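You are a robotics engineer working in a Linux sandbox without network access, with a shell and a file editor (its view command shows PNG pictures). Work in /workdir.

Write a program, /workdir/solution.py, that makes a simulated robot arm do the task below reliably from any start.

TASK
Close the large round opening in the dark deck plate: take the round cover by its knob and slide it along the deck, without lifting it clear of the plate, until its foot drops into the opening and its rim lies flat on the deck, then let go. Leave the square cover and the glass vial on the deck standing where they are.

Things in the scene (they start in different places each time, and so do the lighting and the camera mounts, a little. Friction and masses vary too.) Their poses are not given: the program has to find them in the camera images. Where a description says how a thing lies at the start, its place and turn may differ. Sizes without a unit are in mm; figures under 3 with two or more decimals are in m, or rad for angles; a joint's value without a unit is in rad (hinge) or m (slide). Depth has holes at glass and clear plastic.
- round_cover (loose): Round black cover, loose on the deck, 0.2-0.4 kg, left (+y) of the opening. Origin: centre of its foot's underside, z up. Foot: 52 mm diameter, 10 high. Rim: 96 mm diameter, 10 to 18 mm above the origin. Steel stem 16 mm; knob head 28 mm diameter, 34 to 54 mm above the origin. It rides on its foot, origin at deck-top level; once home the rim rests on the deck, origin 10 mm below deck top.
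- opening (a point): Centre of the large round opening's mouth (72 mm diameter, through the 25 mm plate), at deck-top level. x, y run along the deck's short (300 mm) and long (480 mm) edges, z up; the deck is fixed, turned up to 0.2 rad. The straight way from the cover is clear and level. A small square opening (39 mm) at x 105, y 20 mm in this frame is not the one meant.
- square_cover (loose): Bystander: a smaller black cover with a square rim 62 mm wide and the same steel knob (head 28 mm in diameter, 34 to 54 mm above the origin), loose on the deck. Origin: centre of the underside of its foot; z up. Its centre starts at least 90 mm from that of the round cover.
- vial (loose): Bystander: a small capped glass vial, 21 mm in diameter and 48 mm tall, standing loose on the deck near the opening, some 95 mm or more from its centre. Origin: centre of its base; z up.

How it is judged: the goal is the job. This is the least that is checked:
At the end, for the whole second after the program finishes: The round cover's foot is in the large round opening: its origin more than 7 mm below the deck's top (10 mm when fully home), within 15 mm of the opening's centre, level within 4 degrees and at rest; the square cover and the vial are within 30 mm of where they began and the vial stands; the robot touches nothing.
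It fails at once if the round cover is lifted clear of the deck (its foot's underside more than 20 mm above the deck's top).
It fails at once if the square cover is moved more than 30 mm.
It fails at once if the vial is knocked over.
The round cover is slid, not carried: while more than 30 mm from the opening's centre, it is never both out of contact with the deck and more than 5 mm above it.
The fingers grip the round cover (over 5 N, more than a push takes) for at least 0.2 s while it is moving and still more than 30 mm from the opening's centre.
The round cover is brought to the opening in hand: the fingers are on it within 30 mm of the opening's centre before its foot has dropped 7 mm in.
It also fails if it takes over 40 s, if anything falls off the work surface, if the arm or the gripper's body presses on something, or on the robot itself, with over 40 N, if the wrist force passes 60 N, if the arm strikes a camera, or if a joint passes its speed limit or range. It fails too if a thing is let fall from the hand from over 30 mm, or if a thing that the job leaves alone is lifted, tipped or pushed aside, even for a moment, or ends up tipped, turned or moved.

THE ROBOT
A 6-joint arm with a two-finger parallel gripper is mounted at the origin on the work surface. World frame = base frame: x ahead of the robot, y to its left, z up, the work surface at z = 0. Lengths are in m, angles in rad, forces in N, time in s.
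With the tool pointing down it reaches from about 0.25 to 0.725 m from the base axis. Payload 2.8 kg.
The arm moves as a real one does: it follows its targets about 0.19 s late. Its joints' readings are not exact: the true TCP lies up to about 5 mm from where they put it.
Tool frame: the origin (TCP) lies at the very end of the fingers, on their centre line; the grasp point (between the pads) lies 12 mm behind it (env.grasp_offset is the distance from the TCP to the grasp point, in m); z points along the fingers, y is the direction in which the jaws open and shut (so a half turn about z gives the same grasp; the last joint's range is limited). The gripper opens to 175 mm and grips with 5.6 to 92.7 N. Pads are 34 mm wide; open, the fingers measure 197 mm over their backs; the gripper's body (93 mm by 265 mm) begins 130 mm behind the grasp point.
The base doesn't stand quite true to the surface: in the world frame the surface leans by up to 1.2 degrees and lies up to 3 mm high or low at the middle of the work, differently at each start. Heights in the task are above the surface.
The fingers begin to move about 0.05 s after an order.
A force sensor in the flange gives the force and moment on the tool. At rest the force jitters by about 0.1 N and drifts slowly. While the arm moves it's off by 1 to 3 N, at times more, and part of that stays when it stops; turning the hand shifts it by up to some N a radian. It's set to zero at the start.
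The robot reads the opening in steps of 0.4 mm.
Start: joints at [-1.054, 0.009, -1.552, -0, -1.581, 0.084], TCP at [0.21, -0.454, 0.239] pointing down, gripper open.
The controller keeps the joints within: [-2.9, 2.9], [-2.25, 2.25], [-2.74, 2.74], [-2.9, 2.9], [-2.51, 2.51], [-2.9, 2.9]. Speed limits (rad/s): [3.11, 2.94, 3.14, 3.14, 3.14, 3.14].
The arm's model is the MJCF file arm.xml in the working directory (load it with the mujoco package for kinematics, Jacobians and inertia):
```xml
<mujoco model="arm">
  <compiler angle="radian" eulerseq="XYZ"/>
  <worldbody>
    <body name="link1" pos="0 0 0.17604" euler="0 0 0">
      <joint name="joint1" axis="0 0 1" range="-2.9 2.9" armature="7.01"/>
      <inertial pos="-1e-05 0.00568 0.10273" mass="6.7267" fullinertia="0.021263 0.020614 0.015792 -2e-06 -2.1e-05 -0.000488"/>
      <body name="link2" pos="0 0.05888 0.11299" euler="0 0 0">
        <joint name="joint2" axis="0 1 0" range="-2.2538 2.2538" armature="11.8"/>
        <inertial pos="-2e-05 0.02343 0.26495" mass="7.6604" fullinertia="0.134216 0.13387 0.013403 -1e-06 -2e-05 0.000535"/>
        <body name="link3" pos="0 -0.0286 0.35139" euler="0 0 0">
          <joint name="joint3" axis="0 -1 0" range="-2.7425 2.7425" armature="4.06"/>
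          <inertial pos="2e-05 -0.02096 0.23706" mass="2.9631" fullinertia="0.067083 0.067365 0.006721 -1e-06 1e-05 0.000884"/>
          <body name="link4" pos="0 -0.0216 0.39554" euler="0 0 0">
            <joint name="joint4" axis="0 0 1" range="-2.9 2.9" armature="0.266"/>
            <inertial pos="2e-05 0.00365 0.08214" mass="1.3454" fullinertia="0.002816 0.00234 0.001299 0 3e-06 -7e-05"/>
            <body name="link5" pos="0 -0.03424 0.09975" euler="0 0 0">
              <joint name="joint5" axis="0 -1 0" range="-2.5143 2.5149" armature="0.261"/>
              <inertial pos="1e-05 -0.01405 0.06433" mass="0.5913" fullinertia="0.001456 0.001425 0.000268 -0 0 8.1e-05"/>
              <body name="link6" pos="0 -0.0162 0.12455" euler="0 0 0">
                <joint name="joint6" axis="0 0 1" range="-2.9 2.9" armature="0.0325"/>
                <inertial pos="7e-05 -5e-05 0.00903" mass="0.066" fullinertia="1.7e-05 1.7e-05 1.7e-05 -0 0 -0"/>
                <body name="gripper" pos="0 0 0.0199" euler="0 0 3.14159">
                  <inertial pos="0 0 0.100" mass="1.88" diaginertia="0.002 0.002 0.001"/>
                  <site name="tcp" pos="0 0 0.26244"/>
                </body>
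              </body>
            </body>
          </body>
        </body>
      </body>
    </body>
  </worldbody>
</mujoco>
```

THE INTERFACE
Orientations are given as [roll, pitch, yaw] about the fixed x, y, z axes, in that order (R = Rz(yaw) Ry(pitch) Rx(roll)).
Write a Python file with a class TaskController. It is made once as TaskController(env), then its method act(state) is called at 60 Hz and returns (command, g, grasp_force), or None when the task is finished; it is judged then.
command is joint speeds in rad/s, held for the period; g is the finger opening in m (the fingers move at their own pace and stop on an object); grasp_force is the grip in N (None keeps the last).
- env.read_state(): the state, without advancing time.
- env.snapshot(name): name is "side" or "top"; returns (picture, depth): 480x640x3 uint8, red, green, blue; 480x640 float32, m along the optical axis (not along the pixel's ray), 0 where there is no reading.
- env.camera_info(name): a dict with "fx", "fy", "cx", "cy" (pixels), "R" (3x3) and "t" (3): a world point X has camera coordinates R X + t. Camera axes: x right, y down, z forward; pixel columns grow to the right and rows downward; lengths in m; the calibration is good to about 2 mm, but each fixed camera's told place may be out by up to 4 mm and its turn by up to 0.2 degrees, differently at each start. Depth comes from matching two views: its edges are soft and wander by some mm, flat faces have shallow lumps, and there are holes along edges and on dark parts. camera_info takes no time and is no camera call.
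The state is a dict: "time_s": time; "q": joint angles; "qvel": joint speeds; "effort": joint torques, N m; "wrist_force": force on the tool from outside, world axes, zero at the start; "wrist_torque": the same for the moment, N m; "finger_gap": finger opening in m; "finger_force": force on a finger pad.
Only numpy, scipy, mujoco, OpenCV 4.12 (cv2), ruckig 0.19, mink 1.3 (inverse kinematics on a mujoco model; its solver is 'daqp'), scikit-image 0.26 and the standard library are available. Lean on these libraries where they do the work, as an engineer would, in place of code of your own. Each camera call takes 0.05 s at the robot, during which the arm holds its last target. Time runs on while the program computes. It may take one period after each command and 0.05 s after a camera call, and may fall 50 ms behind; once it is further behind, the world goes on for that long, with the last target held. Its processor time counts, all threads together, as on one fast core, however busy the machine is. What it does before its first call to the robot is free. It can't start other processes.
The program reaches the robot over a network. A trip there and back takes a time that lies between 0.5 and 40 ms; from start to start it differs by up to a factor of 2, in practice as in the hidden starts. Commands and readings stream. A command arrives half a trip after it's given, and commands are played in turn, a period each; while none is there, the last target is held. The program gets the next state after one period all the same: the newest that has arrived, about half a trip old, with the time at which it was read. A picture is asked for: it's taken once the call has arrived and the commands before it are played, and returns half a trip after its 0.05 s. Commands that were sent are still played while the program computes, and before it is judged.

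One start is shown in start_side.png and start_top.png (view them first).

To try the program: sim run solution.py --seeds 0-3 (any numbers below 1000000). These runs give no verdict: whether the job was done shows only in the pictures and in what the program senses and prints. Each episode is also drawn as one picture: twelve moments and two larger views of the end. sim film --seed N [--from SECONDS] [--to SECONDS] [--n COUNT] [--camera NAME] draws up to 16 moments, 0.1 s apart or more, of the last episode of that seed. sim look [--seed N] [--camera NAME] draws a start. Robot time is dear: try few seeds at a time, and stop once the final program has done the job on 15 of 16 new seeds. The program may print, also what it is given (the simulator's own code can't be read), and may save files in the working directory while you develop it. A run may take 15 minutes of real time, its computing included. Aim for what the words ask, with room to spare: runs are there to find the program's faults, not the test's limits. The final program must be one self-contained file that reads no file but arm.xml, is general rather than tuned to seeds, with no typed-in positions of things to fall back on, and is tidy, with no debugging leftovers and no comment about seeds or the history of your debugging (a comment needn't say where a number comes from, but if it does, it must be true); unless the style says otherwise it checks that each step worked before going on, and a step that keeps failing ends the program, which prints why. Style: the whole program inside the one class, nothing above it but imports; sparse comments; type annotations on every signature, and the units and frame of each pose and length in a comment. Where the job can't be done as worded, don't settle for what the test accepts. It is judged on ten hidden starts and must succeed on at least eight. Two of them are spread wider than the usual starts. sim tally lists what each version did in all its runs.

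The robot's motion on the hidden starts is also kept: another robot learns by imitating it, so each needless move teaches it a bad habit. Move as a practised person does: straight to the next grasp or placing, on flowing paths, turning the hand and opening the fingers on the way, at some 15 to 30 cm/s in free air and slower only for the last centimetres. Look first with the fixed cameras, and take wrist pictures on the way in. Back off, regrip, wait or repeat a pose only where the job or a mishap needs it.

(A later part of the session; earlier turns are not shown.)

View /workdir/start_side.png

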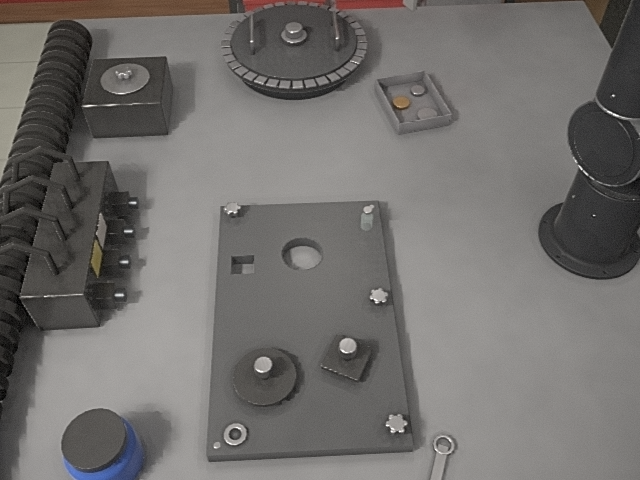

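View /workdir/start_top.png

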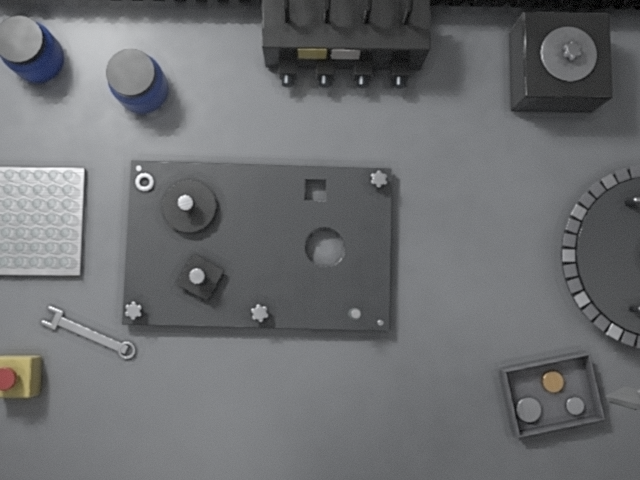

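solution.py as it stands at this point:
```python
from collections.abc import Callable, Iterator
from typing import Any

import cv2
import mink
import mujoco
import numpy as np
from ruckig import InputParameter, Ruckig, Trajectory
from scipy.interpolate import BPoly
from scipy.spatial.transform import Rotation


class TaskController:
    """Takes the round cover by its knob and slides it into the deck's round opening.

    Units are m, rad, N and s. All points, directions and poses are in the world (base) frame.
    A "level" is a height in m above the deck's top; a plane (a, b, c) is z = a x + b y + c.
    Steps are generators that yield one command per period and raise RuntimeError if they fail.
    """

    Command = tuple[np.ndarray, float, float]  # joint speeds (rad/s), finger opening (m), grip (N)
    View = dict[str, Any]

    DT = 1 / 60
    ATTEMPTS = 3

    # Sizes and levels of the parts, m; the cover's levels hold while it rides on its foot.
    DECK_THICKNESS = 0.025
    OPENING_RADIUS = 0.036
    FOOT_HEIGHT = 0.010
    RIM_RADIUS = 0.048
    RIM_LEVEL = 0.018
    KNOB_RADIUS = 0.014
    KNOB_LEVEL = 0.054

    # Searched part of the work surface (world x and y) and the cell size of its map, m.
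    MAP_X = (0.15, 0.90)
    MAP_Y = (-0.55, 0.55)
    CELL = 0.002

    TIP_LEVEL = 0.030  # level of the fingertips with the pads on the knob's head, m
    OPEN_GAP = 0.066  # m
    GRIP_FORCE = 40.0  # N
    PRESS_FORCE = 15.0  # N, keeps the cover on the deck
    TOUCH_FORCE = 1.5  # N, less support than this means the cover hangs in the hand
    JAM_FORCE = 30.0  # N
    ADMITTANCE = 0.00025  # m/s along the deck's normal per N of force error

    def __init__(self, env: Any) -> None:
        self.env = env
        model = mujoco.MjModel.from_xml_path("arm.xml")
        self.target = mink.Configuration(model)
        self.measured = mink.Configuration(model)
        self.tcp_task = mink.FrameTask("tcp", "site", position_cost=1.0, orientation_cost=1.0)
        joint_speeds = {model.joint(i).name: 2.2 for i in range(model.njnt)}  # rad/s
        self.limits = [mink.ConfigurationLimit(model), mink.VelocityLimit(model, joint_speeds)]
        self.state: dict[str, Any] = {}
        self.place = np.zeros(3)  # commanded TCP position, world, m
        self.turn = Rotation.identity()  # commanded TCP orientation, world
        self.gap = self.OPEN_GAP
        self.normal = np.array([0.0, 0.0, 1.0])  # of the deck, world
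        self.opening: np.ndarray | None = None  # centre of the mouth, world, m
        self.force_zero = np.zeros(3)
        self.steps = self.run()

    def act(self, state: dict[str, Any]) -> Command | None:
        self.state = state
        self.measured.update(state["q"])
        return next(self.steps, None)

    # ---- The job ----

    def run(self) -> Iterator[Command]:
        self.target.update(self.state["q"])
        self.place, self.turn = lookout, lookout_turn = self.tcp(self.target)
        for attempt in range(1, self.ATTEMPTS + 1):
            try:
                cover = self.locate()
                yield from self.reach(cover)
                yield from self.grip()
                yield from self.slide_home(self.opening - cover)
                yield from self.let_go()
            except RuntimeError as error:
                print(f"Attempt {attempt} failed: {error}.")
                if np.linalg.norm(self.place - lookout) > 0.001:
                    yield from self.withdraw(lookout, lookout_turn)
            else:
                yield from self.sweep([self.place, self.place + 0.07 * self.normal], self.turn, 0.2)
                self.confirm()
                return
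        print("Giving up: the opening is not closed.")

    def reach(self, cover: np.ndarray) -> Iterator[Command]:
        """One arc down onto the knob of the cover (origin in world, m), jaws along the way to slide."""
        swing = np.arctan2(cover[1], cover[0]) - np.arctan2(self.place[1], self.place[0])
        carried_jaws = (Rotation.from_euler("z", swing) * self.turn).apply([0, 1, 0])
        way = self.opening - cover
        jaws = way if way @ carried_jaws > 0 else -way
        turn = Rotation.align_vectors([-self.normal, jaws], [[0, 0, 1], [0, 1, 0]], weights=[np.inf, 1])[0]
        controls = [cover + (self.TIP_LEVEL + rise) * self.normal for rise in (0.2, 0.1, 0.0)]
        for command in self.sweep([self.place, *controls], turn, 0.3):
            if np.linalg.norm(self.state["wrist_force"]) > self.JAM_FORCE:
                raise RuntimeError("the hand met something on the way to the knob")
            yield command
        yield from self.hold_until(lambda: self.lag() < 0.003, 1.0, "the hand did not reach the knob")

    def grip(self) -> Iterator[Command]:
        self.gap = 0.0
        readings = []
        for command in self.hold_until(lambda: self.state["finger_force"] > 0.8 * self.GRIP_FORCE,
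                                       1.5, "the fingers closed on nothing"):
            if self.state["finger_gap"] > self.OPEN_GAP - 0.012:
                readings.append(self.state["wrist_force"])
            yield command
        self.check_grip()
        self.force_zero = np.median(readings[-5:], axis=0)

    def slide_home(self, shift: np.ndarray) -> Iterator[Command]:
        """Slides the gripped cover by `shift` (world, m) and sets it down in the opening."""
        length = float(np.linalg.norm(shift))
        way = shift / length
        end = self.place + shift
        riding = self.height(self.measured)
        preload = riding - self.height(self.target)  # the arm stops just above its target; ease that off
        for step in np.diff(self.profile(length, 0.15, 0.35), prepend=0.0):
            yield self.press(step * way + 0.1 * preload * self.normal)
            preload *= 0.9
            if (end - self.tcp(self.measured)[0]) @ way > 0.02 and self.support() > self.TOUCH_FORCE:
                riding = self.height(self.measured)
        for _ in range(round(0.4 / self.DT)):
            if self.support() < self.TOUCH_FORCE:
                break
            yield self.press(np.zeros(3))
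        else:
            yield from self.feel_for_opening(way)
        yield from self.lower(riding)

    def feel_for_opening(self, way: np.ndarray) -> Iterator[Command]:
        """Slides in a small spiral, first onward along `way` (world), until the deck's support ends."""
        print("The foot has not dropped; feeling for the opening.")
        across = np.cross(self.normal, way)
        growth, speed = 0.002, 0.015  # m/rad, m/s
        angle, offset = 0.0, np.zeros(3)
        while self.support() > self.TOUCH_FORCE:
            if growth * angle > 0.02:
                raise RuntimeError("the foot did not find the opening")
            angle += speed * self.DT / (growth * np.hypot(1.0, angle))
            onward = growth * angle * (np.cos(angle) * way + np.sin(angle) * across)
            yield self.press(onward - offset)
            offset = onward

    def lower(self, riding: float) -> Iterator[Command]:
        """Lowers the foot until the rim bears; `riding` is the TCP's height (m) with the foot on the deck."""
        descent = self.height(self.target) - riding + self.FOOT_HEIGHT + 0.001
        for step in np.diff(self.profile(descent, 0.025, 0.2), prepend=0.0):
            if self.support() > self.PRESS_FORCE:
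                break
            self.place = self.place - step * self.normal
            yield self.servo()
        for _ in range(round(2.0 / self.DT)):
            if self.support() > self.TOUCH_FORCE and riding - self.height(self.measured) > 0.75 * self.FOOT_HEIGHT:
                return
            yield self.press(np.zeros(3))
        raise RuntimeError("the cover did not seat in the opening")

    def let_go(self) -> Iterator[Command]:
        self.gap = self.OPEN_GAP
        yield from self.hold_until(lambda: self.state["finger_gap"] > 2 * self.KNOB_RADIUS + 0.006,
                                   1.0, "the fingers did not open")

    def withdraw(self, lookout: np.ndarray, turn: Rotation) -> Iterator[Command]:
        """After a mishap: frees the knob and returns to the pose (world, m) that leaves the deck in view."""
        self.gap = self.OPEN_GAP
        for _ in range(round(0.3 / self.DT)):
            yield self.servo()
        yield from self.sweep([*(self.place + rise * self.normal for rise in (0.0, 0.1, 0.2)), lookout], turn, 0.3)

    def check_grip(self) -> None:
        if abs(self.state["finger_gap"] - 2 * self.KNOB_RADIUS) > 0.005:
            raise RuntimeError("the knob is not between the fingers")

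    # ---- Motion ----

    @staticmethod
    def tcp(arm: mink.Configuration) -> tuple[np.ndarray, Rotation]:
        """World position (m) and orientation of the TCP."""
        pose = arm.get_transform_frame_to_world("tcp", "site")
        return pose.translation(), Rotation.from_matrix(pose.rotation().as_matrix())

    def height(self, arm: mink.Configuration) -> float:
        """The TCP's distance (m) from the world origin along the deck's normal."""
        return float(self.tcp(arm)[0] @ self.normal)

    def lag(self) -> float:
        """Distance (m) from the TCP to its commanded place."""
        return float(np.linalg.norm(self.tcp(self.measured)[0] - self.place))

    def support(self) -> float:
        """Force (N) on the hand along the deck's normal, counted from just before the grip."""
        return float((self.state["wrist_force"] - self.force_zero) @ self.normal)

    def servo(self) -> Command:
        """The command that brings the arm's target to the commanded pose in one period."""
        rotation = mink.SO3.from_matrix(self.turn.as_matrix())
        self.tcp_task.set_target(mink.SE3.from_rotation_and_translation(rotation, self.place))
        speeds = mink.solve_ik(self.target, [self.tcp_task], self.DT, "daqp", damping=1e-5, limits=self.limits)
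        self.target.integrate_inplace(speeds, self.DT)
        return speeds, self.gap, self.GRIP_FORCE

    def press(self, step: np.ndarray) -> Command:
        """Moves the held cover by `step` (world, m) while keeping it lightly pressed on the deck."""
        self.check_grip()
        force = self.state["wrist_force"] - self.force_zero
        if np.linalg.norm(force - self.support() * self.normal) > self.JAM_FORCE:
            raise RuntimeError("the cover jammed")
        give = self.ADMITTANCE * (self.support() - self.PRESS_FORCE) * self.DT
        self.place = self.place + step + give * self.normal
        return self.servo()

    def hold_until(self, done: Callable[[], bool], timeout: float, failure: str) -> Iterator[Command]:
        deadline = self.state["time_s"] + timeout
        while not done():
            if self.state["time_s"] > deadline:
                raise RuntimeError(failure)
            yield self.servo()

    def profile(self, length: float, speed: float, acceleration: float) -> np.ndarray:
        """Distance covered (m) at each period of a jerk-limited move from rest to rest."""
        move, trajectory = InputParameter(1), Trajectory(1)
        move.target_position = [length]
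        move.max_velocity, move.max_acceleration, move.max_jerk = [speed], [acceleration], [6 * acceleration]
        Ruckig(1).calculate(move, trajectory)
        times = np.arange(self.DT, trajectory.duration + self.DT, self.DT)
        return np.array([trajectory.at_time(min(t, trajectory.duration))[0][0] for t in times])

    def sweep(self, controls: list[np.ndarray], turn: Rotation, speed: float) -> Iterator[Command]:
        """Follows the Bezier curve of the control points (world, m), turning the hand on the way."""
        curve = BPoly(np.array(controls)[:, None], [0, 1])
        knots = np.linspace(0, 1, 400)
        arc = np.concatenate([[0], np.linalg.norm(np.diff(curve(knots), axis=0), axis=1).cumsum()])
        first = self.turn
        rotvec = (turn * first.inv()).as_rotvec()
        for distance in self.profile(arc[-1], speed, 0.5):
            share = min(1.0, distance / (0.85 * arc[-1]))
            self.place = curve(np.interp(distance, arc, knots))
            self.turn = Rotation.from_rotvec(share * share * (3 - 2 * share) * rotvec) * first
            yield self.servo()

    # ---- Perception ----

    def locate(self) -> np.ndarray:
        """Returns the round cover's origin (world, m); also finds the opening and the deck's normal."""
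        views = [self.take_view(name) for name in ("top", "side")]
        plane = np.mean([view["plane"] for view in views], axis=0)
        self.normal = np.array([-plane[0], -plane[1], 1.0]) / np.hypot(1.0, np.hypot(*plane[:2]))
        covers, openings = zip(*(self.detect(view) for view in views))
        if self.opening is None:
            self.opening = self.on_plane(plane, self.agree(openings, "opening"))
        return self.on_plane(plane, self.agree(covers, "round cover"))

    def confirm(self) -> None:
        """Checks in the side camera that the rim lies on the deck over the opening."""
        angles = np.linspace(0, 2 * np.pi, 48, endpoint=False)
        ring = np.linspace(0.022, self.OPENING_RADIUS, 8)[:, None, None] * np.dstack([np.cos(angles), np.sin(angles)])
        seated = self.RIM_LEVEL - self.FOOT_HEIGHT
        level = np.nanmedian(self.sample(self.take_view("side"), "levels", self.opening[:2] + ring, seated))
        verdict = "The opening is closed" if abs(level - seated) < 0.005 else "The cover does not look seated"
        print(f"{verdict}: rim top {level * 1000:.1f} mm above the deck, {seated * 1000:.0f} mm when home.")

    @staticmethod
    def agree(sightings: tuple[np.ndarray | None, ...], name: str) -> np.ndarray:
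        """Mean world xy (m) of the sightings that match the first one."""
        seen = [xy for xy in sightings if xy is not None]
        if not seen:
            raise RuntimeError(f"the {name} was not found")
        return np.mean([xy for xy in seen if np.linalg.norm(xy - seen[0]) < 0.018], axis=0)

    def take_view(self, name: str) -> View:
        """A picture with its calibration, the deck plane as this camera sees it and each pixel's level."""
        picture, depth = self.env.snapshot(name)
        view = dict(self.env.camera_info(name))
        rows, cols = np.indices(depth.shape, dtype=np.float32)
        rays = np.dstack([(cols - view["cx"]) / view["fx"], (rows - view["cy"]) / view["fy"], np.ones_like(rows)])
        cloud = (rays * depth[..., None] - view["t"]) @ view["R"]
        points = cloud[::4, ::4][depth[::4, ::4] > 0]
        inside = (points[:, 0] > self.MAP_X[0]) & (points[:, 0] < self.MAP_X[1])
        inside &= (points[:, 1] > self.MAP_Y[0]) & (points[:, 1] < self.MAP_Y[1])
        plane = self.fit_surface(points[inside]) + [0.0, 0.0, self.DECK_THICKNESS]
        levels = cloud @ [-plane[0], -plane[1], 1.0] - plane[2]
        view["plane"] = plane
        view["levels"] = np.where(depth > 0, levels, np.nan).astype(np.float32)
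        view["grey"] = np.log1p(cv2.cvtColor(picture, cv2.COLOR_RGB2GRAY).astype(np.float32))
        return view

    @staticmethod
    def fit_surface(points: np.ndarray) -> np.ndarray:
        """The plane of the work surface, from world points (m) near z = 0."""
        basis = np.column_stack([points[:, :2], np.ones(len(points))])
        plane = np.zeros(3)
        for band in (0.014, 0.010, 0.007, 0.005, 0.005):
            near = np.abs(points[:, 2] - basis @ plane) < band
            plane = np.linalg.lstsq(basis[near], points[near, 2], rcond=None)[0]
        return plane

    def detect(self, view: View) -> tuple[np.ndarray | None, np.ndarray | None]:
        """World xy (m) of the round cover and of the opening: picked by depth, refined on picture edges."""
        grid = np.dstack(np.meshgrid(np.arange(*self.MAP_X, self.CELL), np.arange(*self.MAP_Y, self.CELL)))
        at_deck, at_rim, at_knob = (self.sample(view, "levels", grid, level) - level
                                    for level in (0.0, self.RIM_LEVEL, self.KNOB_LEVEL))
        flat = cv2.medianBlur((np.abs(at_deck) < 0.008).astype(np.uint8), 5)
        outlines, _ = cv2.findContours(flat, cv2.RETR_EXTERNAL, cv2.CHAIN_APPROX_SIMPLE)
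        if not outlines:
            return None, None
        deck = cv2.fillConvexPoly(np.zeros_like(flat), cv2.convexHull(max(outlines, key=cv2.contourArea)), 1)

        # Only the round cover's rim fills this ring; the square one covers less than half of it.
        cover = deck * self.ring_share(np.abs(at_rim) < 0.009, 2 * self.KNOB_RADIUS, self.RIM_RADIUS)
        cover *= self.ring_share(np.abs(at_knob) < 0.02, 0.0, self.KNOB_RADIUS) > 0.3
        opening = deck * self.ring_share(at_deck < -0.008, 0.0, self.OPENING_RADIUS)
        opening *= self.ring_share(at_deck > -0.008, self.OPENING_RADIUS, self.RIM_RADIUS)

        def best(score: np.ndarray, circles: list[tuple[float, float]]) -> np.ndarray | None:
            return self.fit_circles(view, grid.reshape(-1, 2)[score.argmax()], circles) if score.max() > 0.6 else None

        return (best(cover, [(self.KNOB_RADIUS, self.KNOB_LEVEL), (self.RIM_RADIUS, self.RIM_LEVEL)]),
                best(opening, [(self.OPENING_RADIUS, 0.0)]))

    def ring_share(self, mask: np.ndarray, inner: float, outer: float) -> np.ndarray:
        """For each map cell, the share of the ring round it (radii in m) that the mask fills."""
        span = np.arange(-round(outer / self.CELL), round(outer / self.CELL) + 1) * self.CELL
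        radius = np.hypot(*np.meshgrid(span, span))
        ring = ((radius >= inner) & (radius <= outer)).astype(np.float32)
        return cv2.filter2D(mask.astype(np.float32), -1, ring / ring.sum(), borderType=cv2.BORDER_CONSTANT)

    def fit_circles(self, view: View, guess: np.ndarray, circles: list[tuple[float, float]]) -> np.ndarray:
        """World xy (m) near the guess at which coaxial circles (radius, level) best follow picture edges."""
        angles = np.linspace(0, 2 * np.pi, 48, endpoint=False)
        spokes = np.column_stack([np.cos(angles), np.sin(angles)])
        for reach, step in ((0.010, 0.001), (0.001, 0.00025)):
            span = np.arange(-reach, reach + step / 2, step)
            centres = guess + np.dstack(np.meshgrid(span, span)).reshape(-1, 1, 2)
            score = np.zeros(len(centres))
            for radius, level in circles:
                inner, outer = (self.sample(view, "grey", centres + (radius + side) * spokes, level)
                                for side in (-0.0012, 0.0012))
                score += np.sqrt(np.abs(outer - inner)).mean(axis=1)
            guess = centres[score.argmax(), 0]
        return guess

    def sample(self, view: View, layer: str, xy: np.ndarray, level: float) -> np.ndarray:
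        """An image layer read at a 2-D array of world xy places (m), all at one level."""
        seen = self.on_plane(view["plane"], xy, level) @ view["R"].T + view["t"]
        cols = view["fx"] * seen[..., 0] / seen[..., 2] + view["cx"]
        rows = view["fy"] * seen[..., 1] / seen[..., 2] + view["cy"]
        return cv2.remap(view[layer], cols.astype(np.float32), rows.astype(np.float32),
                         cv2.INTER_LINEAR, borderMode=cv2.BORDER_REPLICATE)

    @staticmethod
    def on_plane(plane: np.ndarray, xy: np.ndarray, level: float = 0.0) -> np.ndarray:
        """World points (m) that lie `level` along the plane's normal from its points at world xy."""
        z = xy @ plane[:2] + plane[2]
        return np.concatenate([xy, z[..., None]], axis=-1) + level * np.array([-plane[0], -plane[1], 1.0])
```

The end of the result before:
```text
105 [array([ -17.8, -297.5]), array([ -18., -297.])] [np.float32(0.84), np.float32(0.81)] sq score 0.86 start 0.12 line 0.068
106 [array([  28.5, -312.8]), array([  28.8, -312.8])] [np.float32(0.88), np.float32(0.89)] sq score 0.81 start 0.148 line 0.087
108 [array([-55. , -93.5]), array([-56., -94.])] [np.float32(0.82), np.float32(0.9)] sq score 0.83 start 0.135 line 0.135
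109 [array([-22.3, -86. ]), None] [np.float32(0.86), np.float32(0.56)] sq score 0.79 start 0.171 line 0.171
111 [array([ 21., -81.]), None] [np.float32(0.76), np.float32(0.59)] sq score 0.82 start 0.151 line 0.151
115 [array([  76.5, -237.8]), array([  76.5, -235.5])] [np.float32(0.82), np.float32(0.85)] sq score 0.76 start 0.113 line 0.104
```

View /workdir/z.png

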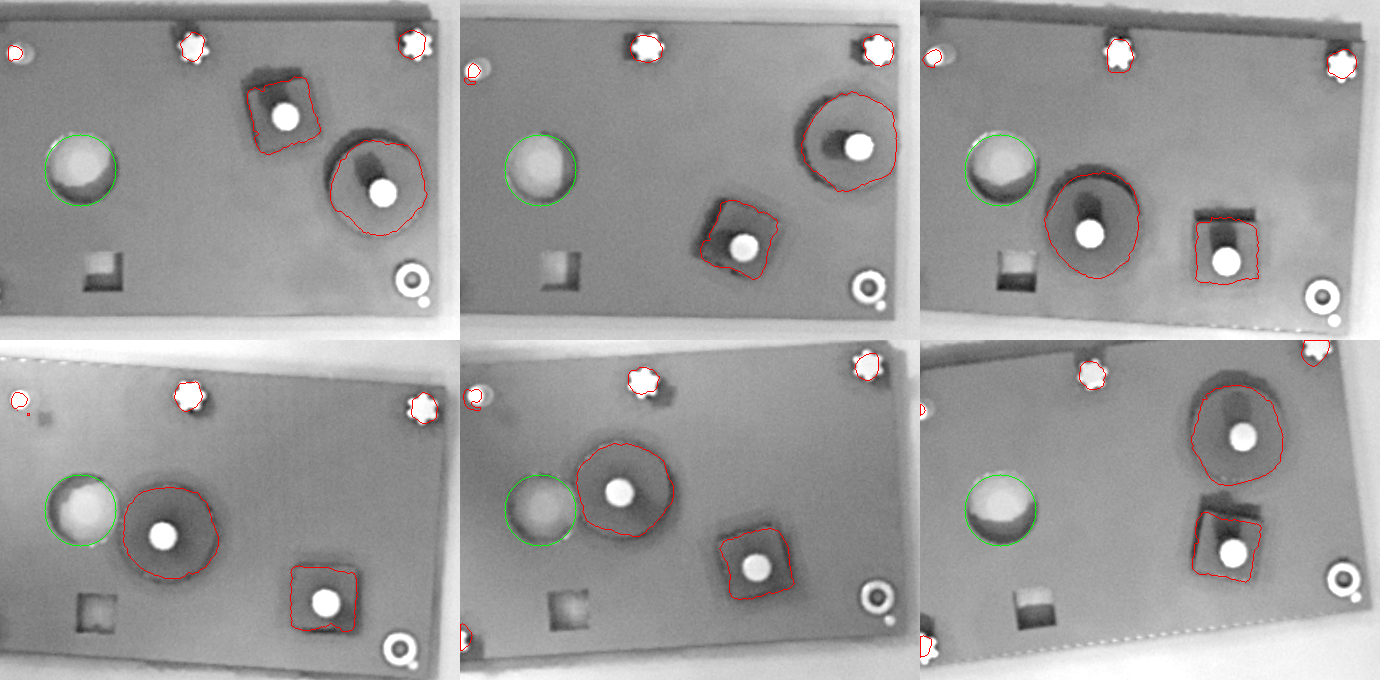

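```bash
cd /workdir; python - <<'E'
s=open('solution.py').read()
def R(a,b):
    global s
    assert s.count(a)==1,a
    s=s.replace(a,b)
R("from scipy.interpolate import BPoly\n","from scipy.interpolate import BPoly\nfrom scipy.ndimage import map_coordinates\n")
R("    OPEN_GAP = 0.066  # m\n","    CLEARANCE = 0.015  # m, wanted between the sliding rim and anything standing on the deck\n    OPEN_GAP = 0.066  # m\n")
R("        self.state: dict[str, Any] = {}\n","        self.grid = np.dstack(np.meshgrid(np.arange(*self.MAP_X, self.CELL), np.arange(*self.MAP_Y, self.CELL)))\n        self.state: dict[str, Any] = {}\n")
R('''                cover = self.locate()
                yield from self.reach(cover)
                yield from self.grip()
                yield from self.slide_home(self.opening - cover)
''','''                route = self.survey()
                yield from self.reach(route[0])
                yield from self.grip()
                yield from self.slide_home(route)
''')
R('''    def slide_home(self, shift: np.ndarray) -> Iterator[Command]:
        """Slides the gripped cover by `shift` (world, m) and sets it down in the opening."""
        length = float(np.linalg.norm(shift))
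        way = shift / length
''','''    def slide_home(self, route: np.ndarray) -> Iterator[Command]:
        """Slides the cover along a Bezier route (control points, world, m) and sets it down in the opening."""
        shift = route[-1] - route[0]
''')
R('''        for step in np.diff(self.profile(length, 0.15, 0.35), prepend=0.0):
            yield self.press(step * way + 0.1 * preload * self.normal)
            preload *= 0.9
            if (end - self.tcp(self.measured)[0]) @ way > 0.02 and''','''        for step in np.diff(self.trace(route, 0.15, 0.35)[0], axis=0, prepend=route[:1]):
            yield self.press(step + 0.1 * preload * self.normal)
            preload *= 0.9
            if np.linalg.norm(end - self.tcp(self.measured)[0]) > 0.02 and''')
R("self.feel_for_opening(way)\n","self.feel_for_opening(shift / np.linalg.norm(shift))\n")
i=s.index("    def sweep("); j=s.index("    def confirm(")
s=s[:i]+'''    def trace(self, controls: np.ndarray, speed: float, acceleration: float) -> tuple[np.ndarray, np.ndarray]:
        """The point (world, m) and the share of the way at each period of a move along a Bezier curve."""
        curve = BPoly(controls[:, None], [0, 1])
        knots = np.linspace(0, 1, 400)
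        arc = np.concatenate([[0], np.linalg.norm(np.diff(curve(knots), axis=0), axis=1).cumsum()])
        distances = self.profile(arc[-1], speed, acceleration)
        return curve(np.interp(distances, arc, knots)), distances / arc[-1]

    def sweep(self, controls: list[np.ndarray], turn: Rotation, speed: float) -> Iterator[Command]:
        """Follows the Bezier curve of the control points (world, m) in free air, turning the hand on the way."""
        first = self.turn
        rotvec = (turn * first.inv()).as_rotvec()
        for point, share in zip(*self.trace(np.array(controls), speed, 0.5)):
            turned = min(1.0, share / 0.85)
            self.place = point
            self.turn = Rotation.from_rotvec(turned * turned * (3 - 2 * turned) * rotvec) * first
            yield self.servo()

    # ---- Perception and planning ----

    def survey(self) -> np.ndarray:
        """Looks with both cameras; returns the Bezier control points (world, m) of the cover's route."""
        views = [self.take_view(name) for name in ("top", "side")]
        plane = np.mean([view["plane"] for view in views], axis=0)
        self.normal = np.array([-plane[0], -plane[1], 1.0]) / np.hypot(1.0, np.hypot(*plane[:2]))
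        sightings = [(view, *self.detect(view)) for view in views]
        sightings = [(view, cover, opening) for view, cover, opening in sightings if cover is not None]
        if not sightings:
            raise RuntimeError("the round cover was not found")
        start = self.agree([cover for _, cover, _ in sightings], 0.018)

        # A camera's mounting error cancels in the step from cover to opening that it sees itself.
        shifts = [opening - cover for _, cover, opening in sightings if opening is not None]
        if shifts:
            self.opening = self.on_plane(plane, start + self.agree(shifts, 0.005))
        if self.opening is None:
            raise RuntimeError("the opening was not found")
        view, cover, _ = sightings[0]
        route = self.plan_route(view, cover, cover + self.opening[:2] - start)
        return self.on_plane(plane, route + start - cover)

    def plan_route(self, view: View, start: np.ndarray, end: np.ndarray) -> np.ndarray:
        """Control points (world xy, m) of the straightest cubic curve that keeps the cover clear."""
        room = self.room_map(view, start, end)
        way = end - start
        across = np.array([-way[1], way[0]]) / np.linalg.norm(way)
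        bends = np.linspace(-0.15, 0.15, 31)
        lead, first, second = (axis.reshape(-1, 1) for axis in np.meshgrid([1 / 3, 0.1], bends, bends, indexing="ij"))
        inner = (start + lead * way + first * across, end - way / 3 + second * across)
        controls = np.array(np.broadcast_arrays(start, *inner, end))
        points = BPoly(controls[:, None], [0, 1])(np.linspace(0, 1, 50))
        cells = (points - self.grid[0, 0]) / self.CELL
        clear = map_coordinates(room, [cells[..., 1], cells[..., 0]], order=1)

        # Where an end of the route is cramped, ask only that the room grows away from that end.
        wanted = np.minimum(clear[0] + 0.1 * np.linalg.norm(points - start, axis=-1),
                            clear[-1] + 0.1 * np.linalg.norm(points - end, axis=-1))
        shortfall = (np.minimum(wanted, self.CLEARANCE) - clear).max(axis=0)
        choice = np.argmin(shortfall + 0.02 * np.hypot(first, second)[:, 0] - 0.002 * lead[:, 0])
        if clear[:, choice].min() < 0:
            raise RuntimeError("there is no clear way to the opening")
        return controls[:, choice]

    def room_map(self, view: View, cover: np.ndarray, opening: np.ndarray) -> np.ndarray:
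        """Room (m) that the cover would have at each map cell; `cover` and `opening` are world xy."""
        others = np.ones(self.grid.shape[:2], bool)
        for centre in (cover, opening):
            others &= np.linalg.norm(self.grid - centre, axis=-1) > self.RIM_RADIUS + 0.01

        def distance_to(mask: np.ndarray) -> np.ndarray:
            solid = cv2.medianBlur((mask & others).astype(np.uint8), 5)
            return self.CELL * cv2.distanceTransform(1 - solid, cv2.DIST_L2, cv2.DIST_MASK_PRECISE)

        standing = ~(self.sample(view, "levels", self.grid, self.RIM_LEVEL) < 0.009)  # glass has no depth
        void = self.sample(view, "levels", self.grid, 0.0) < -0.012
        return np.minimum(distance_to(standing) - self.RIM_RADIUS, distance_to(void) - 0.01)

'''+s[j:]
i=s.index("    def agree("); j=s.index("    def take_view(")
s=s[:i]+'''    def agree(sightings: list[np.ndarray], tolerance: float) -> np.ndarray:
        """Mean of the world xy readings (m) that lie within `tolerance` of the first one."""
        return np.mean([xy for xy in sightings if np.linalg.norm(xy - sightings[0]) < tolerance], axis=0)

'''+s[j:]
R('''        grid = np.dstack(np.meshgrid(np.arange(*self.MAP_X, self.CELL), np.arange(*self.MAP_Y, self.CELL)))
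        at_deck, at_rim, at_knob = (self.sample(view, "levels", grid, level)''','''        at_deck, at_rim, at_knob = (self.sample(view, "levels", self.grid, level)''')
R('''            return self.fit_circles(view, grid.reshape(-1, 2)[score.argmax()], circles) if score.max() > 0.6 else None
''','''            peak = self.grid.reshape(-1, 2)[score.argmax()]
            return self.fit_circles(view, peak, circles) if score.max() > 0.6 else None
''')
open('solution.py','w').write(s)
E
cat > pt.py <<'E'
import numpy as np, pickle, cv2, time
from scipy.interpolate import BPoly
from solution import TaskController as T
class Env:
    def __init__(s,D,k): s.D=D; s.k=k
    def snapshot(s,n): return s.D[n][s.k]
    def camera_info(s,n): return s.D[n+'_i']
tiles=[]
for s in (105,106,108,109,111,115,0,1,2,3,4,5,6,7,-105,-106):
  D=pickle.load(open(f'data/s{abs(s)}.pkl','rb'))
  for k in(1,0):
    c=T(Env(D,k)); t=time.process_time(); r=c.survey(); t=time.process_time()-t
    v=c.take_view('top'); cov,op=c.detect(v); r=r[:,:2]-r[0,:2]+cov
    if s<0: r=c.plan_route(v,cov,op+[-.06 if s==-105 else .07,0])
    P=BPoly(r[:,None],[0,1])(np.linspace(0,1,40)); w=r[-1]-r[0]; dev=((P-cov)@[-w[1],w[0]])/np.linalg.norm(w)
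    print(s,'t %.2f'%t,'bend %.0f %.0f'%(dev.min()*1e3,dev.max()*1e3),end=' | ')
  print()
  g=np.dstack(np.meshgrid(np.arange(-.08,.38,.001),np.arange(-.17,.17,.001))[::-1])+op
  im=cv2.cvtColor(np.clip(np.expm1(c.sample(v,'grey',g,.018))*1.7,0,255).astype('u1'),cv2.COLOR_GRAY2BGR)
  m=np.zeros(im.shape[:2],'u1'); px=((P-op)*1e3)[:,::-1]+[80,170]
  cv2.polylines(m,[px.astype(int)],False,1,96); cv2.drawContours(im,cv2.findContours(m,0,1)[0],-1,(0,0,255)); cv2.polylines(im,[px.astype(int)],False,(0,255,0))
  cv2.putText(im,str(s),(5,20),0,.7,(0,255,255),2); tiles.append(im)
cv2.imwrite('z.png',np.vstack([np.hstack(tiles[i:i+4]) for i in range(0,16,4)]))
E
OMP_NUM_THREADS=1 python pt.py
```

View /workdir/z.png

```text
105 t 0.20 bend -0 62 | 105 t 0.18 bend 0 56 | 
106 t 0.19 bend -38 5 | 106 t 0.19 bend -36 2 | 
108 t 0.19 bend -15 0 | 108 t 0.19 bend -7 0 | 
109 t 0.18 bend -0 0 | 109 t 0.18 bend -0 0 | 
111 t 0.19 bend -0 0 | 111 t 0.18 bend -0 0 | 
115 t 0.19 bend -14 4 | 115 t 0.18 bend -16 21 | 
0 t 0.18 bend 0 13 | 0 t 0.18 bend -0 13 | 
1 t 0.18 bend -9 0 | 1 t 0.18 bend -9 0 | 
2 t 0.18 bend -16 0 | 2 t 0.18 bend -20 0 | 
3 t 0.17 bend -19 0 | 3 t 0.17 bend -0 0 | 
4 t 0.17 bend -0 18 | 4 t 0.17 bend -0 18 | 
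5 t 0.17 bend 0 18 | 5 t 0.17 bend 0 18 | 
6 t 0.17 bend -15 0 | 6 t 0.17 bend -7 0 | 
7 t 0.17 bend -0 0 | 7 t 0.17 bend -0 0 | 
-105 t 0.17 bend -0 67 | -105 t 0.17 bend -0 64 | 
-106 t 0.17 bend -67 0 | -106 t 0.17 bend -62 0 |
```

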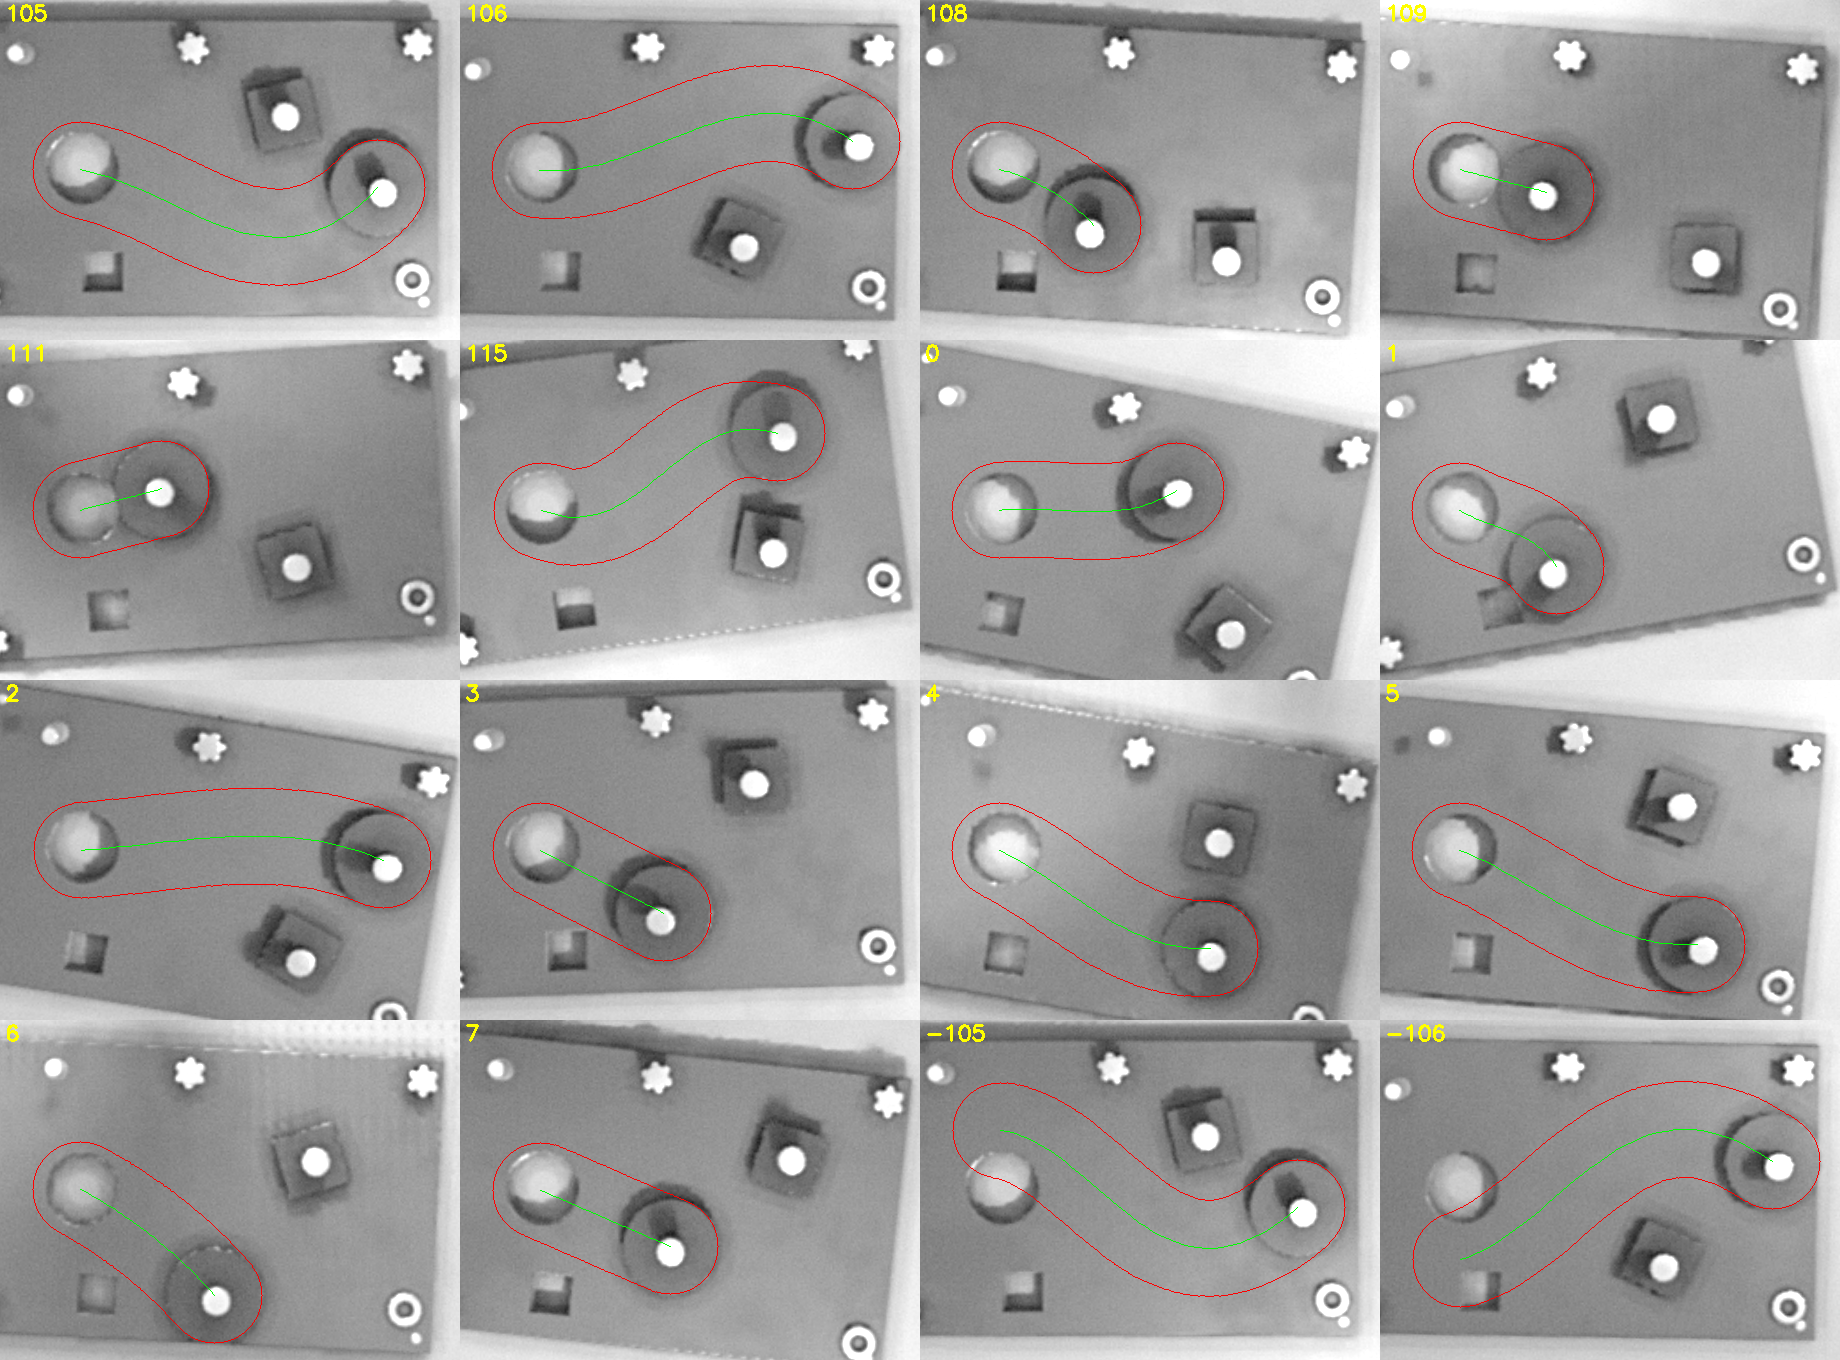

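```bash
cd /workdir; sed -i 's/ - clear).max(axis=0)$/ - clear).max(axis=0, initial=0.0)/' solution.py; OMP_NUM_THREADS=1 python pt.py
```

View /workdir/z.png

```text
105 t 0.19 bend -0 38 | 105 t 0.18 bend 0 38 | 
106 t 0.19 bend -19 0 | 106 t 0.18 bend -19 0 | 
108 t 0.19 bend -0 0 | 108 t 0.18 bend -0 0 | 
109 t 0.19 bend -0 0 | 109 t 0.18 bend -0 0 | 
111 t 0.19 bend -0 0 | 111 t 0.18 bend -0 0 | 
115 t 0.18 bend -0 0 | 115 t 0.18 bend -0 0 | 
0 t 0.18 bend -0 0 | 0 t 0.18 bend -0 0 | 
1 t 0.19 bend -0 0 | 1 t 0.18 bend -0 0 | 
2 t 0.19 bend -7 0 | 2 t 0.18 bend -12 0 | 
3 t 0.18 bend -0 0 | 3 t 0.17 bend -0 0 | 
4 t 0.17 bend -0 0 | 4 t 0.17 bend -0 0 | 
5 t 0.17 bend -0 0 | 5 t 0.17 bend -0 0 | 
6 t 0.17 bend -0 0 | 6 t 0.17 bend -0 0 | 
7 t 0.17 bend -0 0 | 7 t 0.17 bend -0 0 | 
-105 t 0.17 bend -0 58 | -105 t 0.17 bend 0 60 | 
-106 t 0.17 bend -46 0 | -106 t 0.17 bend -46 0 |
```

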